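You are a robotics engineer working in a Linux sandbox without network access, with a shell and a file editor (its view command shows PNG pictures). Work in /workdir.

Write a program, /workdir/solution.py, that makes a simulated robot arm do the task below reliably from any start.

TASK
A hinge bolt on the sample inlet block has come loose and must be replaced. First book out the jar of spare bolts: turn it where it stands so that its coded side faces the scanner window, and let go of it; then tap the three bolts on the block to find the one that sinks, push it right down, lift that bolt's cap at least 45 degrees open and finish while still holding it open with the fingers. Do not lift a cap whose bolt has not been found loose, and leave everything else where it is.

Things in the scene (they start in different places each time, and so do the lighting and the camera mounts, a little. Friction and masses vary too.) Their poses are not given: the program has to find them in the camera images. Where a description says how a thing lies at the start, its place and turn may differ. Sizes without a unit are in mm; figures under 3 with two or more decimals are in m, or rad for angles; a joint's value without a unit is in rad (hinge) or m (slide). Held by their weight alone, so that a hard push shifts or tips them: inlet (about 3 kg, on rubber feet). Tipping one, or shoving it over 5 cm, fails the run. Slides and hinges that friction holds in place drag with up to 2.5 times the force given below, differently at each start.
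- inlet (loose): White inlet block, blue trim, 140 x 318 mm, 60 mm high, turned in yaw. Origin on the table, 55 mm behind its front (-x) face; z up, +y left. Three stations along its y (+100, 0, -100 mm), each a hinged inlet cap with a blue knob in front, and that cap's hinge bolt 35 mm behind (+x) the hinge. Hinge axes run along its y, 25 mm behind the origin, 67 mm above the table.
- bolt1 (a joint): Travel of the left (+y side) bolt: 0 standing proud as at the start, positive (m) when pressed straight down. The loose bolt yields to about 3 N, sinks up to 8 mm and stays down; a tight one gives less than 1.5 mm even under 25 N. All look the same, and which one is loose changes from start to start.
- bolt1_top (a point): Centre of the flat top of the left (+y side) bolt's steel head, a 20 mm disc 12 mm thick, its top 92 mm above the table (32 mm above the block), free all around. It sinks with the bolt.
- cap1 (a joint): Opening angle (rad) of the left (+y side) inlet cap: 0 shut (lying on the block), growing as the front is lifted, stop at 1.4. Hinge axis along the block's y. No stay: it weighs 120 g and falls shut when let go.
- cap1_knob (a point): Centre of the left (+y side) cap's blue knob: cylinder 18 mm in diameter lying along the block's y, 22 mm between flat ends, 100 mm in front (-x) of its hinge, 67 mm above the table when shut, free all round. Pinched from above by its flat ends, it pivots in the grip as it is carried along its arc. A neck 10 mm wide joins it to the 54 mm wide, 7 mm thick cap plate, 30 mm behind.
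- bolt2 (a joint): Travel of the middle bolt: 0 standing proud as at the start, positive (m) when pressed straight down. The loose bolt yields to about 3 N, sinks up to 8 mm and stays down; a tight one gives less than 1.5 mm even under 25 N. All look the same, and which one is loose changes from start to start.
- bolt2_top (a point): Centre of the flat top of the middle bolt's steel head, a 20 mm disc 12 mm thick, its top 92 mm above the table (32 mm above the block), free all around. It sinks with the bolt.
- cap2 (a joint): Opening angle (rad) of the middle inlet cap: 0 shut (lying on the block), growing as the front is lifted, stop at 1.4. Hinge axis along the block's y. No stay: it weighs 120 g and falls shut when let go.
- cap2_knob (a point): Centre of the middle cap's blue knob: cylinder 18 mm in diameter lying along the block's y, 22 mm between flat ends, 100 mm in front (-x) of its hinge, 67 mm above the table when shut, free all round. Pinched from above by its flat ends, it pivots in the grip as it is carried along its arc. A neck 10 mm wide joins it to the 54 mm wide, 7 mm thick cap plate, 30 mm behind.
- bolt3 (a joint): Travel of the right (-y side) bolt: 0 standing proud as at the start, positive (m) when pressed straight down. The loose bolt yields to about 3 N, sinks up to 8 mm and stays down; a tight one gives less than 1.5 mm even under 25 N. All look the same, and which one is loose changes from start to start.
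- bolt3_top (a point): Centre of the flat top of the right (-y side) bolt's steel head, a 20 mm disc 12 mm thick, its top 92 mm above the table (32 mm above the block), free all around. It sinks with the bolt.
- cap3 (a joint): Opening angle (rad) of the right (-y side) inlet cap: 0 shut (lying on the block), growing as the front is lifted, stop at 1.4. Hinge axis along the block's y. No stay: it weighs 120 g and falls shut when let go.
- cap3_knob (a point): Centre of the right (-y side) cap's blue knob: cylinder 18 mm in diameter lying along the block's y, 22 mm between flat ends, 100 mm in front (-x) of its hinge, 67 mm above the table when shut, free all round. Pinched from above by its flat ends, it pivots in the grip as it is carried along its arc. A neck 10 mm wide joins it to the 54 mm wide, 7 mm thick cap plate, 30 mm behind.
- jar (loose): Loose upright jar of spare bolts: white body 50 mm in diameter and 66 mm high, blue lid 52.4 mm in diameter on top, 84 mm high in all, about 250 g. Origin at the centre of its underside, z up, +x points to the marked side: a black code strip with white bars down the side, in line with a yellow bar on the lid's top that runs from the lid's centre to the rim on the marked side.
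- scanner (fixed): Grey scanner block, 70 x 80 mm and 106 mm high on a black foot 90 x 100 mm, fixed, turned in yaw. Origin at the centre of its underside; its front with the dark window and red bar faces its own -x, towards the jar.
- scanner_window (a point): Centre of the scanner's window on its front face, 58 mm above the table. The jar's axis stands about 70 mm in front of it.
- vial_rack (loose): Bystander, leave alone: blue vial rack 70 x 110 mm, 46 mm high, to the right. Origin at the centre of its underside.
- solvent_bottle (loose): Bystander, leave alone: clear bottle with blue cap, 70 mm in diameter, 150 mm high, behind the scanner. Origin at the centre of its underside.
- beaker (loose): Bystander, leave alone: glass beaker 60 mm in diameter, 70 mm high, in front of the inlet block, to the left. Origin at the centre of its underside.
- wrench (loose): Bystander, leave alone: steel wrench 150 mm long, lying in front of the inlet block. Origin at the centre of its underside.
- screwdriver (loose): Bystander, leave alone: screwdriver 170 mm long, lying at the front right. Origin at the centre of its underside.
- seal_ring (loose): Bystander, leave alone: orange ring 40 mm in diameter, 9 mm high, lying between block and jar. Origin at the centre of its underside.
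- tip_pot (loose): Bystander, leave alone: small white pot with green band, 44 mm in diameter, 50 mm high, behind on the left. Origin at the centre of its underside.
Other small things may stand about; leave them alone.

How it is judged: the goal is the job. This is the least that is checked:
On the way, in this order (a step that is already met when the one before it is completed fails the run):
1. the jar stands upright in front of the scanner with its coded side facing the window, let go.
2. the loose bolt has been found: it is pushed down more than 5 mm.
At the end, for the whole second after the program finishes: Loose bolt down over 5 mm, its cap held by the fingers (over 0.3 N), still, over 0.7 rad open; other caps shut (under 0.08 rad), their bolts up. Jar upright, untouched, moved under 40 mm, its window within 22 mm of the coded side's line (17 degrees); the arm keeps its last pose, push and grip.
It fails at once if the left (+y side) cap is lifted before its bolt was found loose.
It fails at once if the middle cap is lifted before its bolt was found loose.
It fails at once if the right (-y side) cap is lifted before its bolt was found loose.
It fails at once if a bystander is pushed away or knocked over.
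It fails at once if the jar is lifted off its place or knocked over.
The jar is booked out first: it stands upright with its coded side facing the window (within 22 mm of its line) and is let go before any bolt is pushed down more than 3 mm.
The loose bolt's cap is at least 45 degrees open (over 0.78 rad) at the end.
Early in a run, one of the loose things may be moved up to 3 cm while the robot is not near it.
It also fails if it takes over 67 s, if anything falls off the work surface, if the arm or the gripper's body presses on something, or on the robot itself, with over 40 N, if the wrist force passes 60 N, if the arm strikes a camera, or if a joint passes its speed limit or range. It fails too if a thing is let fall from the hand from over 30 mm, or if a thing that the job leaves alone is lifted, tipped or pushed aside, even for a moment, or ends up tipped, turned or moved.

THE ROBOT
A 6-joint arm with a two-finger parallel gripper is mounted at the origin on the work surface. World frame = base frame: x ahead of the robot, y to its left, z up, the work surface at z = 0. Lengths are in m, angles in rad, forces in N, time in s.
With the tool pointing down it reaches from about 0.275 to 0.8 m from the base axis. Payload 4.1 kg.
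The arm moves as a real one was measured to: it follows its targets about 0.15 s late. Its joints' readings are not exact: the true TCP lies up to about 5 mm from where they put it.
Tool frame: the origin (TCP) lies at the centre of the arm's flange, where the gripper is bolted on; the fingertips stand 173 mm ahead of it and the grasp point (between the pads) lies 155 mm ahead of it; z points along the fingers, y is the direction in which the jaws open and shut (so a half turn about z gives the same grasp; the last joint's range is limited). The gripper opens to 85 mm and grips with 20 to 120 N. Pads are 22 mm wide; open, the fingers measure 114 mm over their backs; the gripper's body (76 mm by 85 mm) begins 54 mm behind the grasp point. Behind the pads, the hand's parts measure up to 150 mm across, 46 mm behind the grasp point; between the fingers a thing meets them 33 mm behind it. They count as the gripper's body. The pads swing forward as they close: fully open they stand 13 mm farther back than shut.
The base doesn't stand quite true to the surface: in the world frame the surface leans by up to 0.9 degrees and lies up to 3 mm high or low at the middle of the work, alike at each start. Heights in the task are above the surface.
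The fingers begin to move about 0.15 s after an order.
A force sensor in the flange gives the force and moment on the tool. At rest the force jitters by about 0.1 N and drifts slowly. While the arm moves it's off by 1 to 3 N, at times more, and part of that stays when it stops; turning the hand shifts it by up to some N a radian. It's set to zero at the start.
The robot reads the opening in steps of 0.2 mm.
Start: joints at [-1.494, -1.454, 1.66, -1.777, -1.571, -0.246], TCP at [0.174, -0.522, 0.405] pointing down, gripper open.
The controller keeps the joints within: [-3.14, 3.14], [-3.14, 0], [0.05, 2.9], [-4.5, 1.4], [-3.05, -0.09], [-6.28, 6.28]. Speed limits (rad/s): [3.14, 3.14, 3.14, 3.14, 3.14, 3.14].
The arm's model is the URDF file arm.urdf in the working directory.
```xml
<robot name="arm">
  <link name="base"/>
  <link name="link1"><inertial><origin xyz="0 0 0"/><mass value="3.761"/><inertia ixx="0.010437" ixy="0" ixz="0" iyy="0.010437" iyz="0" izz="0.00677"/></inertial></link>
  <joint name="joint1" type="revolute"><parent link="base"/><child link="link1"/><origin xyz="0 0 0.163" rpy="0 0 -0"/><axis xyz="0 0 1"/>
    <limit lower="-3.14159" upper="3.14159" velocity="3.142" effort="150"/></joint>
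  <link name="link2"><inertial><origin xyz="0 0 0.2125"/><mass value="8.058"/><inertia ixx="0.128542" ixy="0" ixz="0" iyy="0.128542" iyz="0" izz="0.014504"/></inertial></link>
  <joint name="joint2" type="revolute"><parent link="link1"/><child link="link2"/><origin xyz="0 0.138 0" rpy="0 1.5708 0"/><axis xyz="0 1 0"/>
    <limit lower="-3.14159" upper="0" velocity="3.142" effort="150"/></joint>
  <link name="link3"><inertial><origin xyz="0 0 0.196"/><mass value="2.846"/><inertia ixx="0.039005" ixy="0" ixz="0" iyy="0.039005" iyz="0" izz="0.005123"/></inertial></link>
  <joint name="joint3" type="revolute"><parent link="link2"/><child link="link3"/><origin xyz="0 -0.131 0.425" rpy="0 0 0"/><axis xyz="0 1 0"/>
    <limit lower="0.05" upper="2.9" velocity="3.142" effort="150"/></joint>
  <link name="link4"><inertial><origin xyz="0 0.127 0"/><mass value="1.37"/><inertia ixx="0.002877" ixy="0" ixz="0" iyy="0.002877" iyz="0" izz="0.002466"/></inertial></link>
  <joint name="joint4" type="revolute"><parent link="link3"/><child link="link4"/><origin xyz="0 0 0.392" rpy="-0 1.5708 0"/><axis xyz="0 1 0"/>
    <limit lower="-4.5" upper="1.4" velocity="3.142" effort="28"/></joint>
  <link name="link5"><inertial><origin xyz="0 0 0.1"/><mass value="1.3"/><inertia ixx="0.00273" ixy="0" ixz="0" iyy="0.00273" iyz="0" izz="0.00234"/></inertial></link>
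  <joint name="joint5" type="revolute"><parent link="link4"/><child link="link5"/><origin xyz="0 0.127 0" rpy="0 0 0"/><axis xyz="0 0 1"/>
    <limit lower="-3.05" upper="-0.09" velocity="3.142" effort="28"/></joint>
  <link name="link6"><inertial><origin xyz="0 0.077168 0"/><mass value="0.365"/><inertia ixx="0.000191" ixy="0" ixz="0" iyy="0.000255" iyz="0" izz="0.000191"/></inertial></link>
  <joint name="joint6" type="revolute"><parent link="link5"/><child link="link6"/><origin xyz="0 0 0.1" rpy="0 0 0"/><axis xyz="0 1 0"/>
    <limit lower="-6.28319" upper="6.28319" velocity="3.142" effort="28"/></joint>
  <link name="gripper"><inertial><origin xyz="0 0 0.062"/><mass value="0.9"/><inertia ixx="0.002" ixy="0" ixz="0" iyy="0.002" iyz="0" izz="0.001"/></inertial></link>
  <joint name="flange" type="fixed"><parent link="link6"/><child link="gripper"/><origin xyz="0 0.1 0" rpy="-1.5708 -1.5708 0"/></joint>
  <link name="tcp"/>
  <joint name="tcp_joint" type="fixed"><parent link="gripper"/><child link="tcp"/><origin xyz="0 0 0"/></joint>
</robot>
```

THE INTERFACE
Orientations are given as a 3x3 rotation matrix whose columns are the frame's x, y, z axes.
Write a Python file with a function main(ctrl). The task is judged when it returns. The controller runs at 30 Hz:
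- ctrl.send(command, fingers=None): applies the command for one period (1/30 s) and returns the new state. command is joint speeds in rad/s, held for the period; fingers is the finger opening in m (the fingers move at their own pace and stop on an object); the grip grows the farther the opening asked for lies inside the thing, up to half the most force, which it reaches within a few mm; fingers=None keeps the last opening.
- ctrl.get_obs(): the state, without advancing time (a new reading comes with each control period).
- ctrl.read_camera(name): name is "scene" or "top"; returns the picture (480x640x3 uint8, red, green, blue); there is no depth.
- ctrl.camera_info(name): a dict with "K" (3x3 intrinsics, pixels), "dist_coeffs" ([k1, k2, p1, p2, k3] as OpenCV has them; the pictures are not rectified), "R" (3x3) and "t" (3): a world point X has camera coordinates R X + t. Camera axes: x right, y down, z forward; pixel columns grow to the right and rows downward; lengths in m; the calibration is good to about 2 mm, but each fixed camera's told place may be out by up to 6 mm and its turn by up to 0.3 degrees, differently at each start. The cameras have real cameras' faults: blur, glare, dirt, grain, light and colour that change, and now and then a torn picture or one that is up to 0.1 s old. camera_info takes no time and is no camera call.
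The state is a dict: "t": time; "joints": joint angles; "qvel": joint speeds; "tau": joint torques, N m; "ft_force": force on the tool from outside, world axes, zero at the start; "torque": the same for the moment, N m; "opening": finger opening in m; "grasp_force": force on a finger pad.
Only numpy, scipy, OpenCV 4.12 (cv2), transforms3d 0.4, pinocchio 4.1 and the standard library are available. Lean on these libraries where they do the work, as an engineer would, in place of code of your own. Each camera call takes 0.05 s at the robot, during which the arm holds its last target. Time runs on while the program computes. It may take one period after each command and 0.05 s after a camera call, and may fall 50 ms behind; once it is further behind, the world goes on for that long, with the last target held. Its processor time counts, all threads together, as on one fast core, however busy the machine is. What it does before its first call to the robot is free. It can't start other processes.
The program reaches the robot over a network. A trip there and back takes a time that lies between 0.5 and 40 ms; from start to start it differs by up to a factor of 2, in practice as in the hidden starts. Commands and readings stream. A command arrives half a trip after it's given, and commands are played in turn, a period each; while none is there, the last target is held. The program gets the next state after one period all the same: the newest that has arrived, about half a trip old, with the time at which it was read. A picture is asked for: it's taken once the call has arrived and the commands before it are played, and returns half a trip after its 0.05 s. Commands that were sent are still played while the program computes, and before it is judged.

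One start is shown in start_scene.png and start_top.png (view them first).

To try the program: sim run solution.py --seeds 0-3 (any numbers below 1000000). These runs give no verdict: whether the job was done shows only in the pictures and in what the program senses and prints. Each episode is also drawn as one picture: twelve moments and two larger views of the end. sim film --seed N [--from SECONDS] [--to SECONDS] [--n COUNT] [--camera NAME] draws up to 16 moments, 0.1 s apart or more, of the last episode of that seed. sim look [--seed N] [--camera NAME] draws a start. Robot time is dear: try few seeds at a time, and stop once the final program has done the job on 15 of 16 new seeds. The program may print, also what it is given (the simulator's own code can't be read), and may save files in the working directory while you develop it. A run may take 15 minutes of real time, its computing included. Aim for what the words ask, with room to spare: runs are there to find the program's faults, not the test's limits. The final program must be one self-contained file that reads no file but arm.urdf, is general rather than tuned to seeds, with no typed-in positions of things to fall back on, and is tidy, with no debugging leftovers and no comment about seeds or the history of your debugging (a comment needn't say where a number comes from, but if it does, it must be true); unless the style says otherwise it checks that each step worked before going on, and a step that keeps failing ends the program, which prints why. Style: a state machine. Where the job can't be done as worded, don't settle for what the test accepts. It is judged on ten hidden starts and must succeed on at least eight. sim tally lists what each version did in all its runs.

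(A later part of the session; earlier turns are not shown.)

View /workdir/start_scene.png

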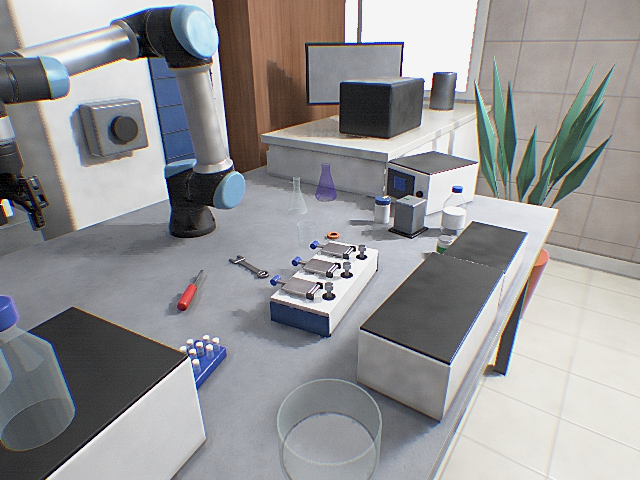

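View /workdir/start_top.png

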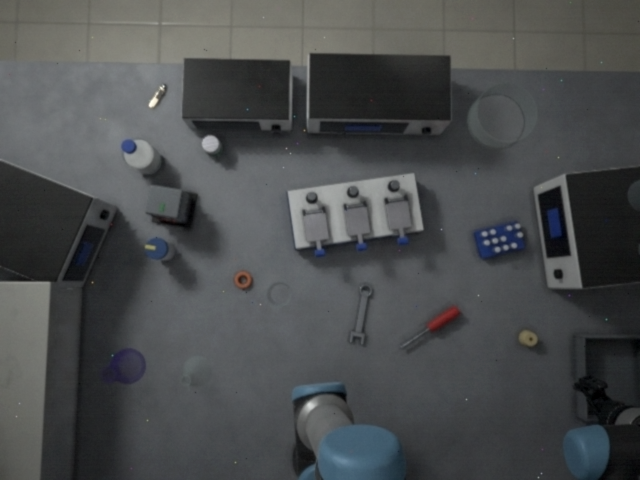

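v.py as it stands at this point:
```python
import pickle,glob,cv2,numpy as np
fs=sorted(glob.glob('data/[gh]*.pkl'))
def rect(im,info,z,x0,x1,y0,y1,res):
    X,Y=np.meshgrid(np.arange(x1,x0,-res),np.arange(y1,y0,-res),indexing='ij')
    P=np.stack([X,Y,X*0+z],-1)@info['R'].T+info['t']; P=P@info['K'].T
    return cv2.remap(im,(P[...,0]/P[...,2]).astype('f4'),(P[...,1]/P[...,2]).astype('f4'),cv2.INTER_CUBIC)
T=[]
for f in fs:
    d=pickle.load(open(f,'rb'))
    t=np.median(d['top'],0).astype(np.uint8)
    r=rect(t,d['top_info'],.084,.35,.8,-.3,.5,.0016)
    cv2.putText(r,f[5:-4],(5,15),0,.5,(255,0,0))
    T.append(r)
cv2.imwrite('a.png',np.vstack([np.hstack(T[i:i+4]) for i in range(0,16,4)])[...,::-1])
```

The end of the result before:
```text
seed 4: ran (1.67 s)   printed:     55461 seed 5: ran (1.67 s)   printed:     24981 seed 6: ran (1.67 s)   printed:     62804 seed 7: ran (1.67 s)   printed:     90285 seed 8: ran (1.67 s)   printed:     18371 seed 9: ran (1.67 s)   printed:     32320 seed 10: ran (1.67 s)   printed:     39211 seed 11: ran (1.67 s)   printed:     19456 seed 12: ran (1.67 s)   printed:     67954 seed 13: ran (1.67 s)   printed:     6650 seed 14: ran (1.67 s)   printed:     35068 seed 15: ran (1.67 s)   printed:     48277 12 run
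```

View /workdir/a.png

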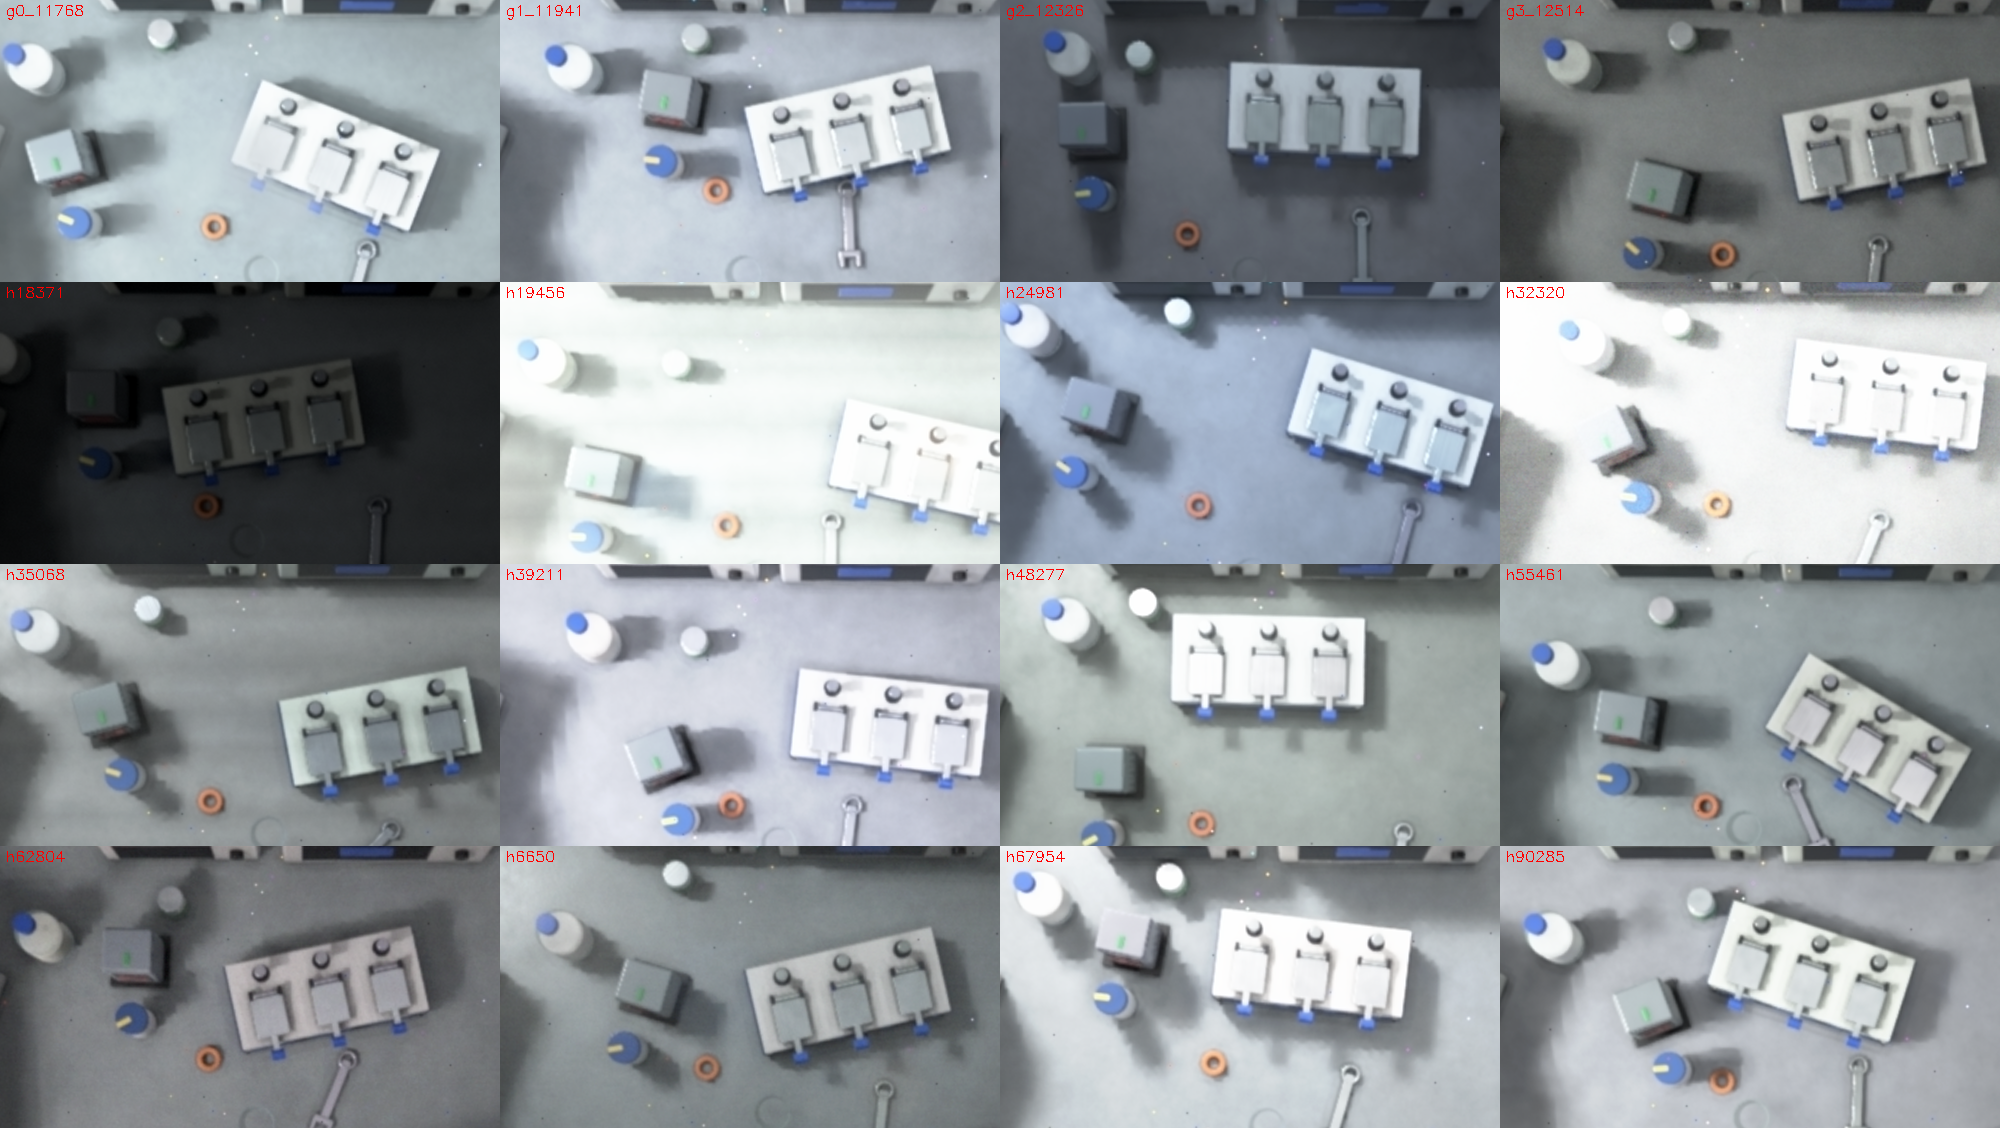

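```bash
cd /workdir; cat > vision.py <<'E'
"""Book out the jar, find the loose hinge bolt by touch, and hold its cap open."""
from dataclasses import dataclass
from itertools import combinations

import cv2
import numpy as np
import pinocchio as pin
from scipy.ndimage import map_coordinates, maximum_filter
from scipy.optimize import least_squares
from scipy.special import ndtr

cv2.setNumThreads(1)

# Sizes of the things (m), each in its own frame.
JAR_HEIGHT, LID_RADIUS, LID_HEIGHT = 0.084, 0.0262, 0.018
BAR_HALF_WIDTH = 0.004
SCANNER_HEIGHT, SCANNER_HALF, FOOT_HEIGHT, FOOT_HALF = 0.106, (0.035, 0.040), 0.006, (0.045, 0.050)
LAMP_X = -0.015
INLET_HEIGHT, INLET_FRONT, INLET_BACK, INLET_HALF_WIDTH = 0.060, -0.055, 0.085, 0.159
STATIONS = (0.1, 0.0, -0.1)
HINGE_X, HINGE_Z, CAP_LENGTH = 0.025, 0.067, 0.100
KNOB_X, KNOB_RADIUS, KNOB_LENGTH = HINGE_X - CAP_LENGTH, 0.009, 0.022
BOLT_X, BOLT_Z, BOLT_TRAVEL = 0.060, 0.092, 0.008


class StepFailed(Exception):
    """A step did not have the effect it should have had."""


def unit(angle):
    return np.array([np.cos(angle), np.sin(angle)])


def rot(angle):
    return np.column_stack([unit(angle), unit(angle + np.pi / 2)])


def bearing(vector):
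    return np.arctan2(vector[1], vector[0])


def wrap(angle, period=2 * np.pi):
    return (angle + period / 2) % period - period / 2


@dataclass
class Pose:
    """Place and yaw of a thing on the table."""
    xy: np.ndarray
    yaw: float

    def point(self, x, y=0.0):
        return self.xy + rot(self.yaw) @ (x, y)

    def local(self, points):
        return (points - self.xy) @ rot(self.yaw)


# ---------------------------------------------------------------- vision

class Plan:
    """A picture resampled onto a level plane: rows run along x, columns along y."""

    def __init__(self, view, z, centre, half_size, step):
        self.step = step
        self.corner = np.asarray(centre) - half_size
        rows, cols = (np.broadcast_to(half_size, 2) * 2 / step).astype(int) + 1
        to_camera = np.column_stack([view.R[:, 1] * step, view.R[:, 0] * step,
                                     view.R @ (*self.corner, z) + view.t])
        self.rgb = cv2.warpPerspective(view.image, view.K @ to_camera, (cols, rows),
                                       flags=cv2.INTER_LINEAR | cv2.WARP_INVERSE_MAP,
                                       borderMode=cv2.BORDER_REPLICATE)
        self.blue = self.rgb @ np.float32([-0.5, -0.5, 1])
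        self.green = self.rgb @ np.float32([-0.5, 1, -0.5])

    def points(self):
        return self.corner + self.step * np.moveaxis(np.indices(self.blue.shape), 0, -1)

    def sample(self, layer, points):
        cells = np.moveaxis((points - self.corner) / self.step, -1, 0)
        return map_coordinates(layer, cells, order=1, mode="nearest")

    def spots(self, layer, radius, count):
        """Places of the spots of about this radius that stand out most, best first."""
        sigma = radius / self.step / 2
        score = cv2.GaussianBlur(layer, (0, 0), sigma) - cv2.GaussianBlur(layer, (0, 0), 2 * sigma)
        cells = np.argwhere(score == maximum_filter(score, int(4 * sigma) | 1))
        best = np.argsort(-score[tuple(cells.T)])[:count]
        return self.corner + self.step * cells[best]


class View:
    """White-balanced median of a few pictures from the top camera."""

    def __init__(self, pictures, info):
        self.K, self.R, self.t = (np.asarray(info[key], float) for key in "KRt")
        self.eye = -self.R.T @ self.t
        image = np.sort(pictures, axis=0)[len(pictures) // 2]
        image = cv2.undistort(image, self.K, np.asarray(info["dist_coeffs"], float))
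        self.image = image.astype(np.float32)
        self.image /= np.median(self.bench(0.0, 0.01).rgb, axis=(0, 1))

    def bench(self, z, step=0.0025):
        """Plan of the part of the bench that the arm can work on."""
        return Plan(self, z, (0.53, 0.0), np.array([0.28, 0.56]), step)

    def outline_contrast(self, pose, z, x_range, half_width, reach=0.003):
        """Mean brightness step across each side of a level rectangle, for rows of poses (x, y, yaw)."""
        along = np.linspace(0.1, 0.9, 16)
        xs, ys = x_range[0] + along * np.ptp(x_range), half_width * (2 * along - 1)
        sides = np.array([np.stack(np.broadcast_arrays(*side), -1) for side in (
            (x_range[0], ys), (x_range[1], ys), (xs, -half_width), (xs, half_width))]) @ (1, 1j)
        outward = np.array([-1, 1, -1j, 1j])[:, None] * reach
        pose = np.atleast_2d(pose)
        origin, turn = pose[:, :2] @ (1, 1j), np.exp(1j * pose[:, 2])
        points = origin[:, None, None, None] + turn[:, None, None, None] * [sides - outward, sides + outward]
        pixels = (np.stack([points.real, points.imag, np.full(points.shape, z)], -1) @ self.R.T + self.t) @ self.K.T
        grey = map_coordinates(self.image[..., 1], [pixels[..., 1] / pixels[..., 2], pixels[..., 0] / pixels[..., 2]],
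                               order=1, mode="nearest")
        return ((grey[:, 0] - grey[:, 1]) / (grey[:, 0] + grey[:, 1] + 0.05)).mean(axis=-1)


def soft(depth):
    """Coverage of a blurred shape at a given depth inside its edge."""
    return ndtr(depth / 0.002)


def soft_box(local, half_x, half_y):
    return soft(half_x - abs(local[..., 0])) * soft(half_y - abs(local[..., 1]))


def fit_shapes(layer, shapes, guess):
    """Move shapes(parameters) to explain a colour layer; returns parameters, tints and the share explained."""
    values = layer.ravel().astype(float)

    def solve(parameters):
        basis = np.column_stack([shape.ravel() for shape in shapes(parameters)] + [np.ones(values.size)])
        tints = np.linalg.lstsq(basis, values, rcond=None)[0]
        return tints, basis @ tints - values

    fit = least_squares(lambda p: solve(p)[1], guess, x_scale=[0.002, 0.002, 0.1][:len(guess)],
                        method="lm", ftol=1e-4, max_nfev=60)
    return fit.x, solve(fit.x)[0], 1 - np.var(fit.fun) / max(np.var(values), 1e-12)


def find_jar(view):
    """The jar is the blue disc with a yellow bar; the bar gives its yaw."""
    bench = view.bench(JAR_HEIGHT)
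    angles = np.radians(np.arange(0, 360, 5))
    for centre in bench.spots(bench.blue, LID_RADIUS, 8):
        patch = Plan(view, JAR_HEIGHT, centre, 0.042, 0.002)
        points = patch.points()
        lean = (view.eye[:2] - centre) * LID_HEIGHT / (view.eye[2] - JAR_HEIGHT + LID_HEIGHT)

        def shapes(p):
            top = soft(LID_RADIUS - np.linalg.norm(points - p[:2], axis=-1))
            rim = soft(LID_RADIUS - np.linalg.norm(points - p[:2] - lean, axis=-1))
            bar = soft_box(Pose(p[:2], p[2]).local(points) - (LID_RADIUS / 2, 0), LID_RADIUS / 2, BAR_HALF_WIDTH)
            return top, bar, np.maximum(rim - top, 0)

        spokes = centre + np.linspace(0.004, 0.018, 6)[:, None, None] * unit(angles).T
        yaw = angles[patch.sample(patch.blue, spokes).mean(axis=0).argmin()]
        p, (lid, bar, *_), explained = fit_shapes(patch.blue, shapes, [*centre, yaw])
        DBG.append(('jar', p.round(3), round(lid,2), round(bar/lid,2), round(explained,2)))
        if explained > 0.8 and lid > 0 and bar < -0.7 * lid:
            return Pose(p[:2], p[2])
    raise StepFailed("the jar is not to be seen")


def find_scanner(view, jar):
    """The scanner is the box near the jar with a green lamp on top; its edges give its yaw."""
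    plan = Plan(view, SCANNER_HEIGHT, jar.xy, 0.15, 0.002)
    found = []
    for centre in plan.spots(plan.green, 0.008, 6):
        if not 0.045 < np.linalg.norm(centre - jar.xy) < 0.145:
            continue
        patch = Plan(view, SCANNER_HEIGHT, centre, 0.018, 0.0015)
        points, facing = patch.points(), bearing(centre - jar.xy)
        p, (tint, _), explained = fit_shapes(
            patch.green, lambda p: [soft_box(Pose(p[:2], p[2]).local(points), 0.009, 0.004)], [*centre, facing])
        DBG.append(('lamp', p.round(3), round(tint,2), round(explained,2)))
        if tint <= 0 or explained < 0.5:
            continue
        yaws = facing + np.radians(np.arange(-40, 41))
        poses = np.column_stack([p[:2] - LAMP_X * unit(yaws).T, yaws])
        score = sum(np.sqrt(abs(view.outline_contrast(poses, z, (-half[0], half[0]), half[1]))).sum(axis=1)
                    for z, half in ((SCANNER_HEIGHT, SCANNER_HALF), (FOOT_HEIGHT, FOOT_HALF)))
        best = poses[score.argmax()]
        found.append((score.max() * explained, Pose(best[:2], best[2])))
        DBG.append(('sc',round(score.max(),2), np.degrees([best[2],p[2],facing]).round()))
    if not found:
        raise StepFailed("the scanner is not to be seen")
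    return max(found, key=lambda item: item[0])[1]


def find_inlet(view):
    """The inlet is the row of three blue knobs with the outline of a block behind it."""
    bench = view.bench(HINGE_Z)
    spots = bench.spots(bench.blue, KNOB_RADIUS, 40)
    pitch = STATIONS[0] - STATIONS[1]
    found = []
    for left, right in combinations(spots, 2):
        middle = (left + right) / 2
        if (abs(np.linalg.norm(left - right) - 2 * pitch) > 0.008
                or np.linalg.norm(spots - middle, axis=1).min() > 0.006):
            continue
        yaw = bearing(left - right) - np.pi / 2
        knobs, quality = zip(*(fit_knob(view, centre, yaw) for centre in (left, middle, right)))
        knobs = np.array(knobs)
        yaw = bearing(knobs[0] - knobs[2]) - np.pi / 2
        row = Pose(knobs.mean(axis=0), yaw)
        misfit = abs(row.local(knobs) - [(0, y) for y in STATIONS]).max()
        DBG.append(('knobs',np.round(quality,2),round(misfit*1e3,1)))
        if min(quality) < 0.5 or misfit > 0.004:
            continue
        for facing in (yaw, yaw + np.pi):
            inlet = Pose(row.xy - KNOB_X * unit(facing), wrap(facing))
            contrast = view.outline_contrast([*inlet.xy, inlet.yaw], INLET_HEIGHT,
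                                             (INLET_FRONT, INLET_BACK), INLET_HALF_WIDTH)
            DBG.append(('out',contrast.round(2)))
            found.append((np.median(contrast), inlet))
    if not found:
        raise StepFailed("the inlet block is not to be seen")
    return max(found, key=lambda item: item[0])[1]


def fit_knob(view, centre, yaw):
    patch = Plan(view, HINGE_Z, centre, 0.021, 0.0015)
    points = patch.points()
    xy, (tint, _), explained = fit_shapes(
        patch.blue, lambda p: [soft_box(Pose(p, yaw).local(points), KNOB_RADIUS, KNOB_LENGTH / 2)], centre)
    return xy, explained * (tint > 0)
DBG=[]
E
cat > tv.py <<'E'
import pickle,glob,cv2,numpy as np,time,sys,importlib
V=importlib.import_module(sys.argv[1]); 
fs=sorted(glob.glob(sys.argv[2] if len(sys.argv)>2 else 'data/[gh]*.pkl'))
T=[];U=[]
def draw(v,pose,z,half,items,res):
    pl=V.Plan(v,z,pose.xy,np.array(half),res); im=np.clip(pl.rgb/np.percentile(pl.rgb,99)*255,0,255).astype('u1').copy()
    for pts,zz,c in items:
        P=np.array([pose.point(*p) for p in pts]) if not isinstance(pts,np.ndarray) else pts
        P=v.eye[:2]+(P-v.eye[:2])*(v.eye[2]-z)/(v.eye[2]-zz)
        cv2.polylines(im,[(((P-pl.corner)/res)[:,::-1]*16).astype('i4')],True,c,1,cv2.LINE_AA,4)
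    return im[::-1,::-1]
def box(x0,x1,y0,y1): return [(x0,y0),(x1,y0),(x1,y1),(x0,y1)]
def circ(x,y,r): return [(x+r*np.cos(a),y+r*np.sin(a)) for a in np.linspace(0,6.28,24)]
for f in fs:
    d=pickle.load(open(f,'rb')); V.DBG=[]
    t0=time.process_time(); v=V.View(d['top'][:5],d['top_info']);t1=time.process_time()
    try:
        j=V.find_jar(v);t2=time.process_time(); s=V.find_scanner(v,j);t3=time.process_time(); b=V.find_inlet(v);t4=time.process_time()
    except V.StepFailed as e: print(f,'FAIL',e,V.DBG); continue
    print(f,np.diff([t0,t1,t2,t3,t4]).round(2),'jar in scanner',(s.local(j.xy)*1e3).round(1),'turn',round(np.degrees(V.wrap(s.yaw-j.yaw))),b.xy.round(3),round(np.degrees(b.yaw)))
    for x in V.DBG: print('    ',*x)
    R=(255,0,0)
    T.append(draw(v,V.Pose(s.point(-.035),s.yaw),.106,(.12,.09),[(box(0,.07,-.04,.04),.106,R),(box(-.01,.08,-.05,.05),.006,(255,255,0)),(np.array([j.point(*p) for p in circ(0,0,.0262)]),.084,R),(np.array([j.xy,j.point(.04)]),.084,R)],.00072))
    U.append(draw(v,b,.06,(.14,.2),[(box(-.055,.085,-.159,.159),.06,R)]+[(circ(.06,y,.01),.092,R) for y in (.1,0,-.1)]+[(box(-.084,-.066,y-.011,y+.011),.067,R) for y in (.1,0,-.1)],.0008))
def grid(L,n):
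    L=L+[L[0]*0]*(-len(L)%n); return np.vstack([np.hstack(L[i:i+n]) for i in range(0,len(L),n)])[...,::-1]
cv2.imwrite('a.png',grid(T,8));cv2.imwrite('b.png',grid(U,4))
E
python3 tv.py vision
```

View /workdir/a.png

View /workdir/b.png

```text
data/g0_11768.pkl [0.03 0.07 0.   0.01] jar in scanner [-107.8    5.8] turn -51 [ 0.54  -0.031] -21
     jar [0.72  0.485 3.978] 0.2 1.88 0.68
     jar [0.445 0.383 1.183] 0.35 -1.9 0.92
     lamp [0.535 0.404 0.291] 0.23 0.84
     sc 3.13 [17. 17. 13.]
     knobs [0.93 0.91 0.92] 0.7
     out [[ 0.02 -0.01 -0.01  0.  ]]
     out [[0.14 0.22 0.23 0.06]]
data/g1_11941.pkl [0.03 0.06 0.03 0.03] jar in scanner [-105.3   -4.3] turn -93 [ 0.584 -0.06 ] 13
     jar [0.72  0.416 3.6  ] 0.21 2.36 0.67
     jar [0.543 0.244 1.453] 0.36 -1.95 0.91
     lamp [ 0.633  0.234 -0.147] 0.28 0.83
     sc 2.68 [-9. -8. -6.]
     lamp [ 0.494  0.151 -0.972] 0.03 0.19
     lamp [0.583 0.239 0.908] 0.05 0.12
     lamp [ 0.524  0.13  -3.083] 0.04 0.09
     knobs [0.91 0.9  0.89] 0.4
     out [[0.22 0.15 0.2  0.11]]
     out [[ 0.02  0.   -0.    0.  ]]
     knobs [0.35 0.49 0.21] 17.1
data/g2_12326.pkl [0.03 0.11 0.   0.01] jar in scanner [-106.5   -7. ] turn -95 [ 0.618 -0.019] -2
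     jar [0.742 0.415 3.236] 0.34 2.11 0.66
     jar [ 0.475 -0.388  4.934] 0.44 -0.94 0.55
     jar [ 0.565 -0.529  1.671] 0.38 -0.44 0.56
     jar [0.492 0.356 1.679] 0.43 -2.32 0.91
     lamp [0.584 0.364 0.056] 0.29 0.88
     sc 2.92 [1. 3. 5.]
     knobs [0.91 0.91 0.9 ] 0.3
     out [[ 0.01  0.   -0.   -0.01]]
     out [[0.13 0.35 0.16 0.14]]
data/g3_12514.pkl [0.03 0.1  0.01 0.01] jar in scanner [-110.3    1.9] turn -64 [ 0.568 -0.119] 11
     jar [0.73  0.418 3.562] 0.3 2.2 0.67
     jar [ 0.449 -0.405  5.79 ] 0.36 -0.78 0.56
     jar [ 0.57  -0.538  1.697] 0.4 -0.48 0.53
     jar [0.396 0.279 0.864] 0.36 -2.61 0.89
     lamp [ 0.487  0.253 -0.246] 0.27 0.8
     sc 3.29 [-15. -14. -16.]
     lamp [ 0.393  0.142 -1.541] 0.06 0.23
     knobs [0.92 0.92 0.9 ] 0.2
     out [[0.25 0.23 0.23 0.18]]
     out [[0.02 0.01 0.   0.01]]
data/h18371.pkl [0.02 0.1  0.01 0.02] jar in scanner [-111.9   -0.2] turn -72 [0.575 0.078] 9
     jar [0.705 0.547 4.543] 0.41 1.8 0.68
     jar [ 0.564 -0.545  4.845] 0.57 -0.37 0.51
     jar [ 0.443 -0.407  5.203] 0.46 -1.04 0.59
     jar [0.511 0.349 1.262] 0.48 -2.67 0.88
     lamp [0.608 0.349 0.038] 0.47 0.83
     sc 4.16 [0. 2. 0.]
     lamp [ 0.557  0.335 -0.746] 0.08 0.1
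     lamp [0.557 0.344 0.836] 0.08 0.1
     knobs [0.88 0.9  0.89] 0.7
     out [[0.27 0.27 0.48 0.38]]
     out [[ 0.02 -0.    0.    0.09]]
     knobs [0.78 0.75 0.71] 0.4
     out [[ 0.   -0.06 -0.08 -0.01]]
     out [[-0.11  0.    0.25  0.33]]
data/h19456.pkl [0.02 0.07 0.02 0.01] jar in scanner [-104.2   -3.8] turn -102 [ 0.5  -0.19] -12
     jar [ 0.561 -0.535  1.683] 0.26 -0.54 0.52
     jar [ 0.458 -0.409  6.858] 0.19 -0.73 0.53
     jar [ 0.444 -0.452  4.143] 0.14 0.79 0.34
     jar [0.393 0.362 1.594] 0.17 -1.37 0.91
     lamp [ 0.481  0.349 -0.164] 0.1 0.83
     sc 2.39 [-11.  -9.  -8.]
     lamp [ 0.363  0.261 -2.871] 0.02 0.68
     sc 0.52 [ -67. -165. -107.]
     lamp [0.266 0.414 3.344] 0.04 0.14
     knobs [0.9 0.9 0.9] 0.8
     out [[ 0.01 -0.01 -0.    0.  ]]
     out [[0.15 0.05 0.09 0.02]]
data/h24981.pkl [0.03 0.01 0.   0.04] jar in scanner [-112.4    2.7] turn -71 [ 0.575 -0.123] -17
     jar [0.497 0.389 0.947] 0.38 -2.09 0.92
     lamp [ 0.589  0.357 -0.227] 0.28 0.83
     sc 2.61 [-17. -13. -19.]
     knobs [0.9  0.9  0.88] 0.0
     out [[0.18 0.19 0.17 0.07]]
     out [[ 0.02  0.   -0.    0.01]]
     knobs [0.47 0.45 0.57] 16.9
     knobs [0.62 0.58 0.55] 1.5
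     out [[ 0.02  0.01 -0.   -0.  ]]
     out [[-0.09  0.    0.04  0.15]]
     knobs [0.48 0.53 0.6 ] 1.2
data/h32320.pkl [0.04 0.04 0.02 0.01] jar in scanner [-112.1   -0.2] turn -57 [ 0.611 -0.119] -7
     jar [ 0.572 -0.535  1.606] 0.28 -0.49 0.52
     jar [ 0.496 -0.38   0.201] 0.26 -1.01 0.53
     jar [0.455 0.281 1.442] 0.26 -1.38 0.92
     lamp [0.542 0.324 0.448] 0.13 0.83
     sc 2.07 [26. 26. 26.]
     lamp [ 0.432  0.153 -1.521] 0.03 0.38
     lamp [ 0.457  0.159 -1.049] 0.03 0.35
     lamp [ 0.458  0.146 -2.072] 0.03 0.33
     lamp [0.496 0.3   0.126] 0.03 0.19
     knobs [0.87 0.84 0.88] 0.4
     out [[0.09 0.05 0.12 0.04]]
     out [[0.01 0.   0.   0.  ]]
data/h35068.pkl [0.02 0.06 0.01 0.01] jar in scanner [-107.9    2.5] turn -55 [ 0.53  -0.113] 10
     jar [ 0.453 -0.407  5.034] 0.38 -0.77 0.6
     jar [0.707 0.461 1.149] 0.21 1.79 0.65
     jar [0.463 0.307 1.252] 0.39 -2.01 0.91
     lamp [0.553 0.332 0.271] 0.24 0.84
     sc 2.49 [17. 16. 15.]
     lamp [ 0.405  0.259 -2.689] 0.03 0.69
     sc 0.96 [-101. -154. -141.]
     knobs [0.93 0.92 0.92] 0.1
     out [[0.27 0.19 0.19 0.11]]
     out [[ 0.06  0.01  0.   -0.  ]]
data/h39211.pkl [0.04 0.09 0.02 0.01] jar in scanner [-109.4    3.3] turn -78 [ 0.536 -0.124] -6
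     jar [0.714 0.383 3.77 ] 0.21 2.42 0.69
     jar [ 0.563 -0.533  1.656] 0.35 -0.49 0.53
     jar [ 0.453 -0.403  5.794] 0.31 -0.83 0.57
     jar [0.392 0.216 1.721] 0.34 -1.73 0.91
     lamp [0.481 0.246 0.404] 0.2 0.84
     sc 2.77 [20. 23. 18.]
     lamp [ 0.414  0.128 -0.469] 0.04 0.23
     lamp [ 0.439  0.098 -1.517] 0.04 0.13
     lamp [ 0.429  0.164 -0.8  ] 0.05 0.14
     knobs [0.91 0.91 0.9 ] 0.4
     out [[0.16 0.22 0.15 0.05]]
     out [[0.   0.01 0.   0.  ]]
data/h48277.pkl [0.03 0.1  0.01 0.01] jar in scanner [-108.2    5. ] turn -119 [0.637 0.074] -1
     jar [ 0.448 -0.397  6.577] 0.34 0.26 0.55
     jar [0.734 0.418 3.437] 0.22 1.87 0.67
     jar [ 0.568 -0.538  1.697] 0.36 -0.52 0.52
     jar [0.364 0.345 2.046] 0.32 -2.24 0.89
     lamp [0.457 0.337 0.002] 0.22 0.84
     sc 2.72 [-2.  0. -5.]
     lamp [ 0.406  0.243 -1.681] 0.03 0.81
     sc 1.13 [-32. -96. -68.]
     knobs [0.92 0.92 0.91] 0.7
     out [[ 0.09  0.01  0.01 -0.01]]
     out [[0.14 0.13 0.34 0.13]]
data/h55461.pkl [0.02 0.08 0.02 0.02] jar in scanner [-103.4   -1.1] turn -90 [ 0.511 -0.083] -30
     jar [0.666 0.437 3.491] 0.24 2.36 0.66
     jar [ 0.562 -0.533  1.672] 0.36 -0.52 0.53
     jar [0.456 0.32  1.398] 0.37 -2.13 0.9
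     lamp [ 0.543  0.306 -0.148] 0.26 0.82
     sc 3.01 [-10.  -8.  -9.]
     lamp [ 0.393  0.197 -2.525] 0.06 0.09
     lamp [ 0.448  0.175 -1.407] 0.07 0.1
     knobs [0.93 0.93 0.93] 0.1
     out [[-0.01  0.   -0.01  0.  ]]
     out [[0.23 0.32 0.14 0.01]]
     knobs [0.73 0.7  0.65] 0.8
     out [[-0.04  0.    0.01  0.  ]]
     out [[-0.09 -0.01  0.    0.11]]
data/h62804.pkl [0.03 0.09 0.01 0.01] jar in scanner [-105.3   -3. ] turn -118 [ 0.562 -0.026] 12
     jar [ 0.67   0.466 -0.181] 0.28 1.8 0.66
     jar [ 0.467 -0.386  6.866] 0.31 0.33 0.54
     jar [ 0.567 -0.542  4.86 ] 0.36 -0.34 0.53
     jar [0.525 0.291 2.052] 0.34 -2.61 0.89
     lamp [ 0.615  0.293 -0.007] 0.3 0.82
     sc 2.67 [-1. -0.  1.]
     lamp [ 0.458  0.164 -2.434] 0.07 0.31
     knobs [0.93 0.93 0.93] 0.3
     out [[0.21 0.27 0.2  0.04]]
     out [[-0.01  0.   -0.    0.  ]]
data/h6650.pkl [0.04 0.1  0.02 0.01] jar in scanner [-103.5    3.9] turn -117 [ 0.559 -0.062] 13
     jar [0.683 0.43  3.702] 0.2 2.16 0.67
     jar [ 0.475 -0.415  5.314] 0.28 -1.07 0.54
     jar [ 0.571 -0.533  1.658] 0.3 -0.51 0.53
     jar [0.478 0.303 1.715] 0.3 -2.38 0.89
     lamp [ 0.561  0.272 -0.284] 0.22 0.82
     sc 2.63 [-18. -16. -21.]
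     lamp [ 0.446  0.167 -1.227] 0.06 0.29
     lamp [ 0.451  0.201 -2.822] 0.05 0.13
     knobs [0.92 0.92 0.92] 0.5
     out [[0.25 0.16 0.15 0.12]]
     out [[ 0.06  0.    0.   -0.01]]
data/h67954.pkl [0.04 0.09 0.   0.01] jar in scanner [-103.3    4.9] turn -94 [0.603 0.003] -7
     jar [0.749 0.467 3.83 ] 0.19 2.26 0.68
     jar [ 0.455 -0.344  5.655] 0.32 -0.81 0.53
     jar [ 0.567 -0.531  1.671] 0.36 -0.5 0.55
     jar [0.557 0.324 1.438] 0.31 -2.07 0.9
     lamp [ 0.643  0.302 -0.202] 0.25 0.85
     sc 2.77 [-11. -12. -14.]
     knobs [0.9  0.9  0.89] 0.5
     out [[ 0.02  0.01 -0.01  0.01]]
     out [[0.15 0.13 0.2  0.05]]
data/h90285.pkl [0.03 0.09 0.02 0.01] jar in scanner [-104.6    1.3] turn -72 [0.59  0.007] -18
     jar [0.678 0.453 4.483] 0.25 2.08 0.68
     jar [ 0.45  -0.369  6.345] 0.32 -0.79 0.53
     jar [ 0.567 -0.539  1.701] 0.4 -0.49 0.53
     jar [0.445 0.231 1.64 ] 0.36 -2.02 0.91
     lamp [0.529 0.263 0.36 ] 0.28 0.83
     sc 2.78 [22. 21. 21.]
     lamp [ 0.427  0.143 -3.08 ] 0.03 0.26
     lamp [ 0.521  0.134 -1.894] 0.05 0.08
     lamp [0.385 0.251 4.067] 0.02 0.68
     sc 0.48 [202. 233. 162.]
     knobs [0.93 0.93 0.91] 0.7
     out [[ 0.01 -0.01  0.04 -0.05]]
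     out [[0.12 0.3  0.29 0.09]]
```

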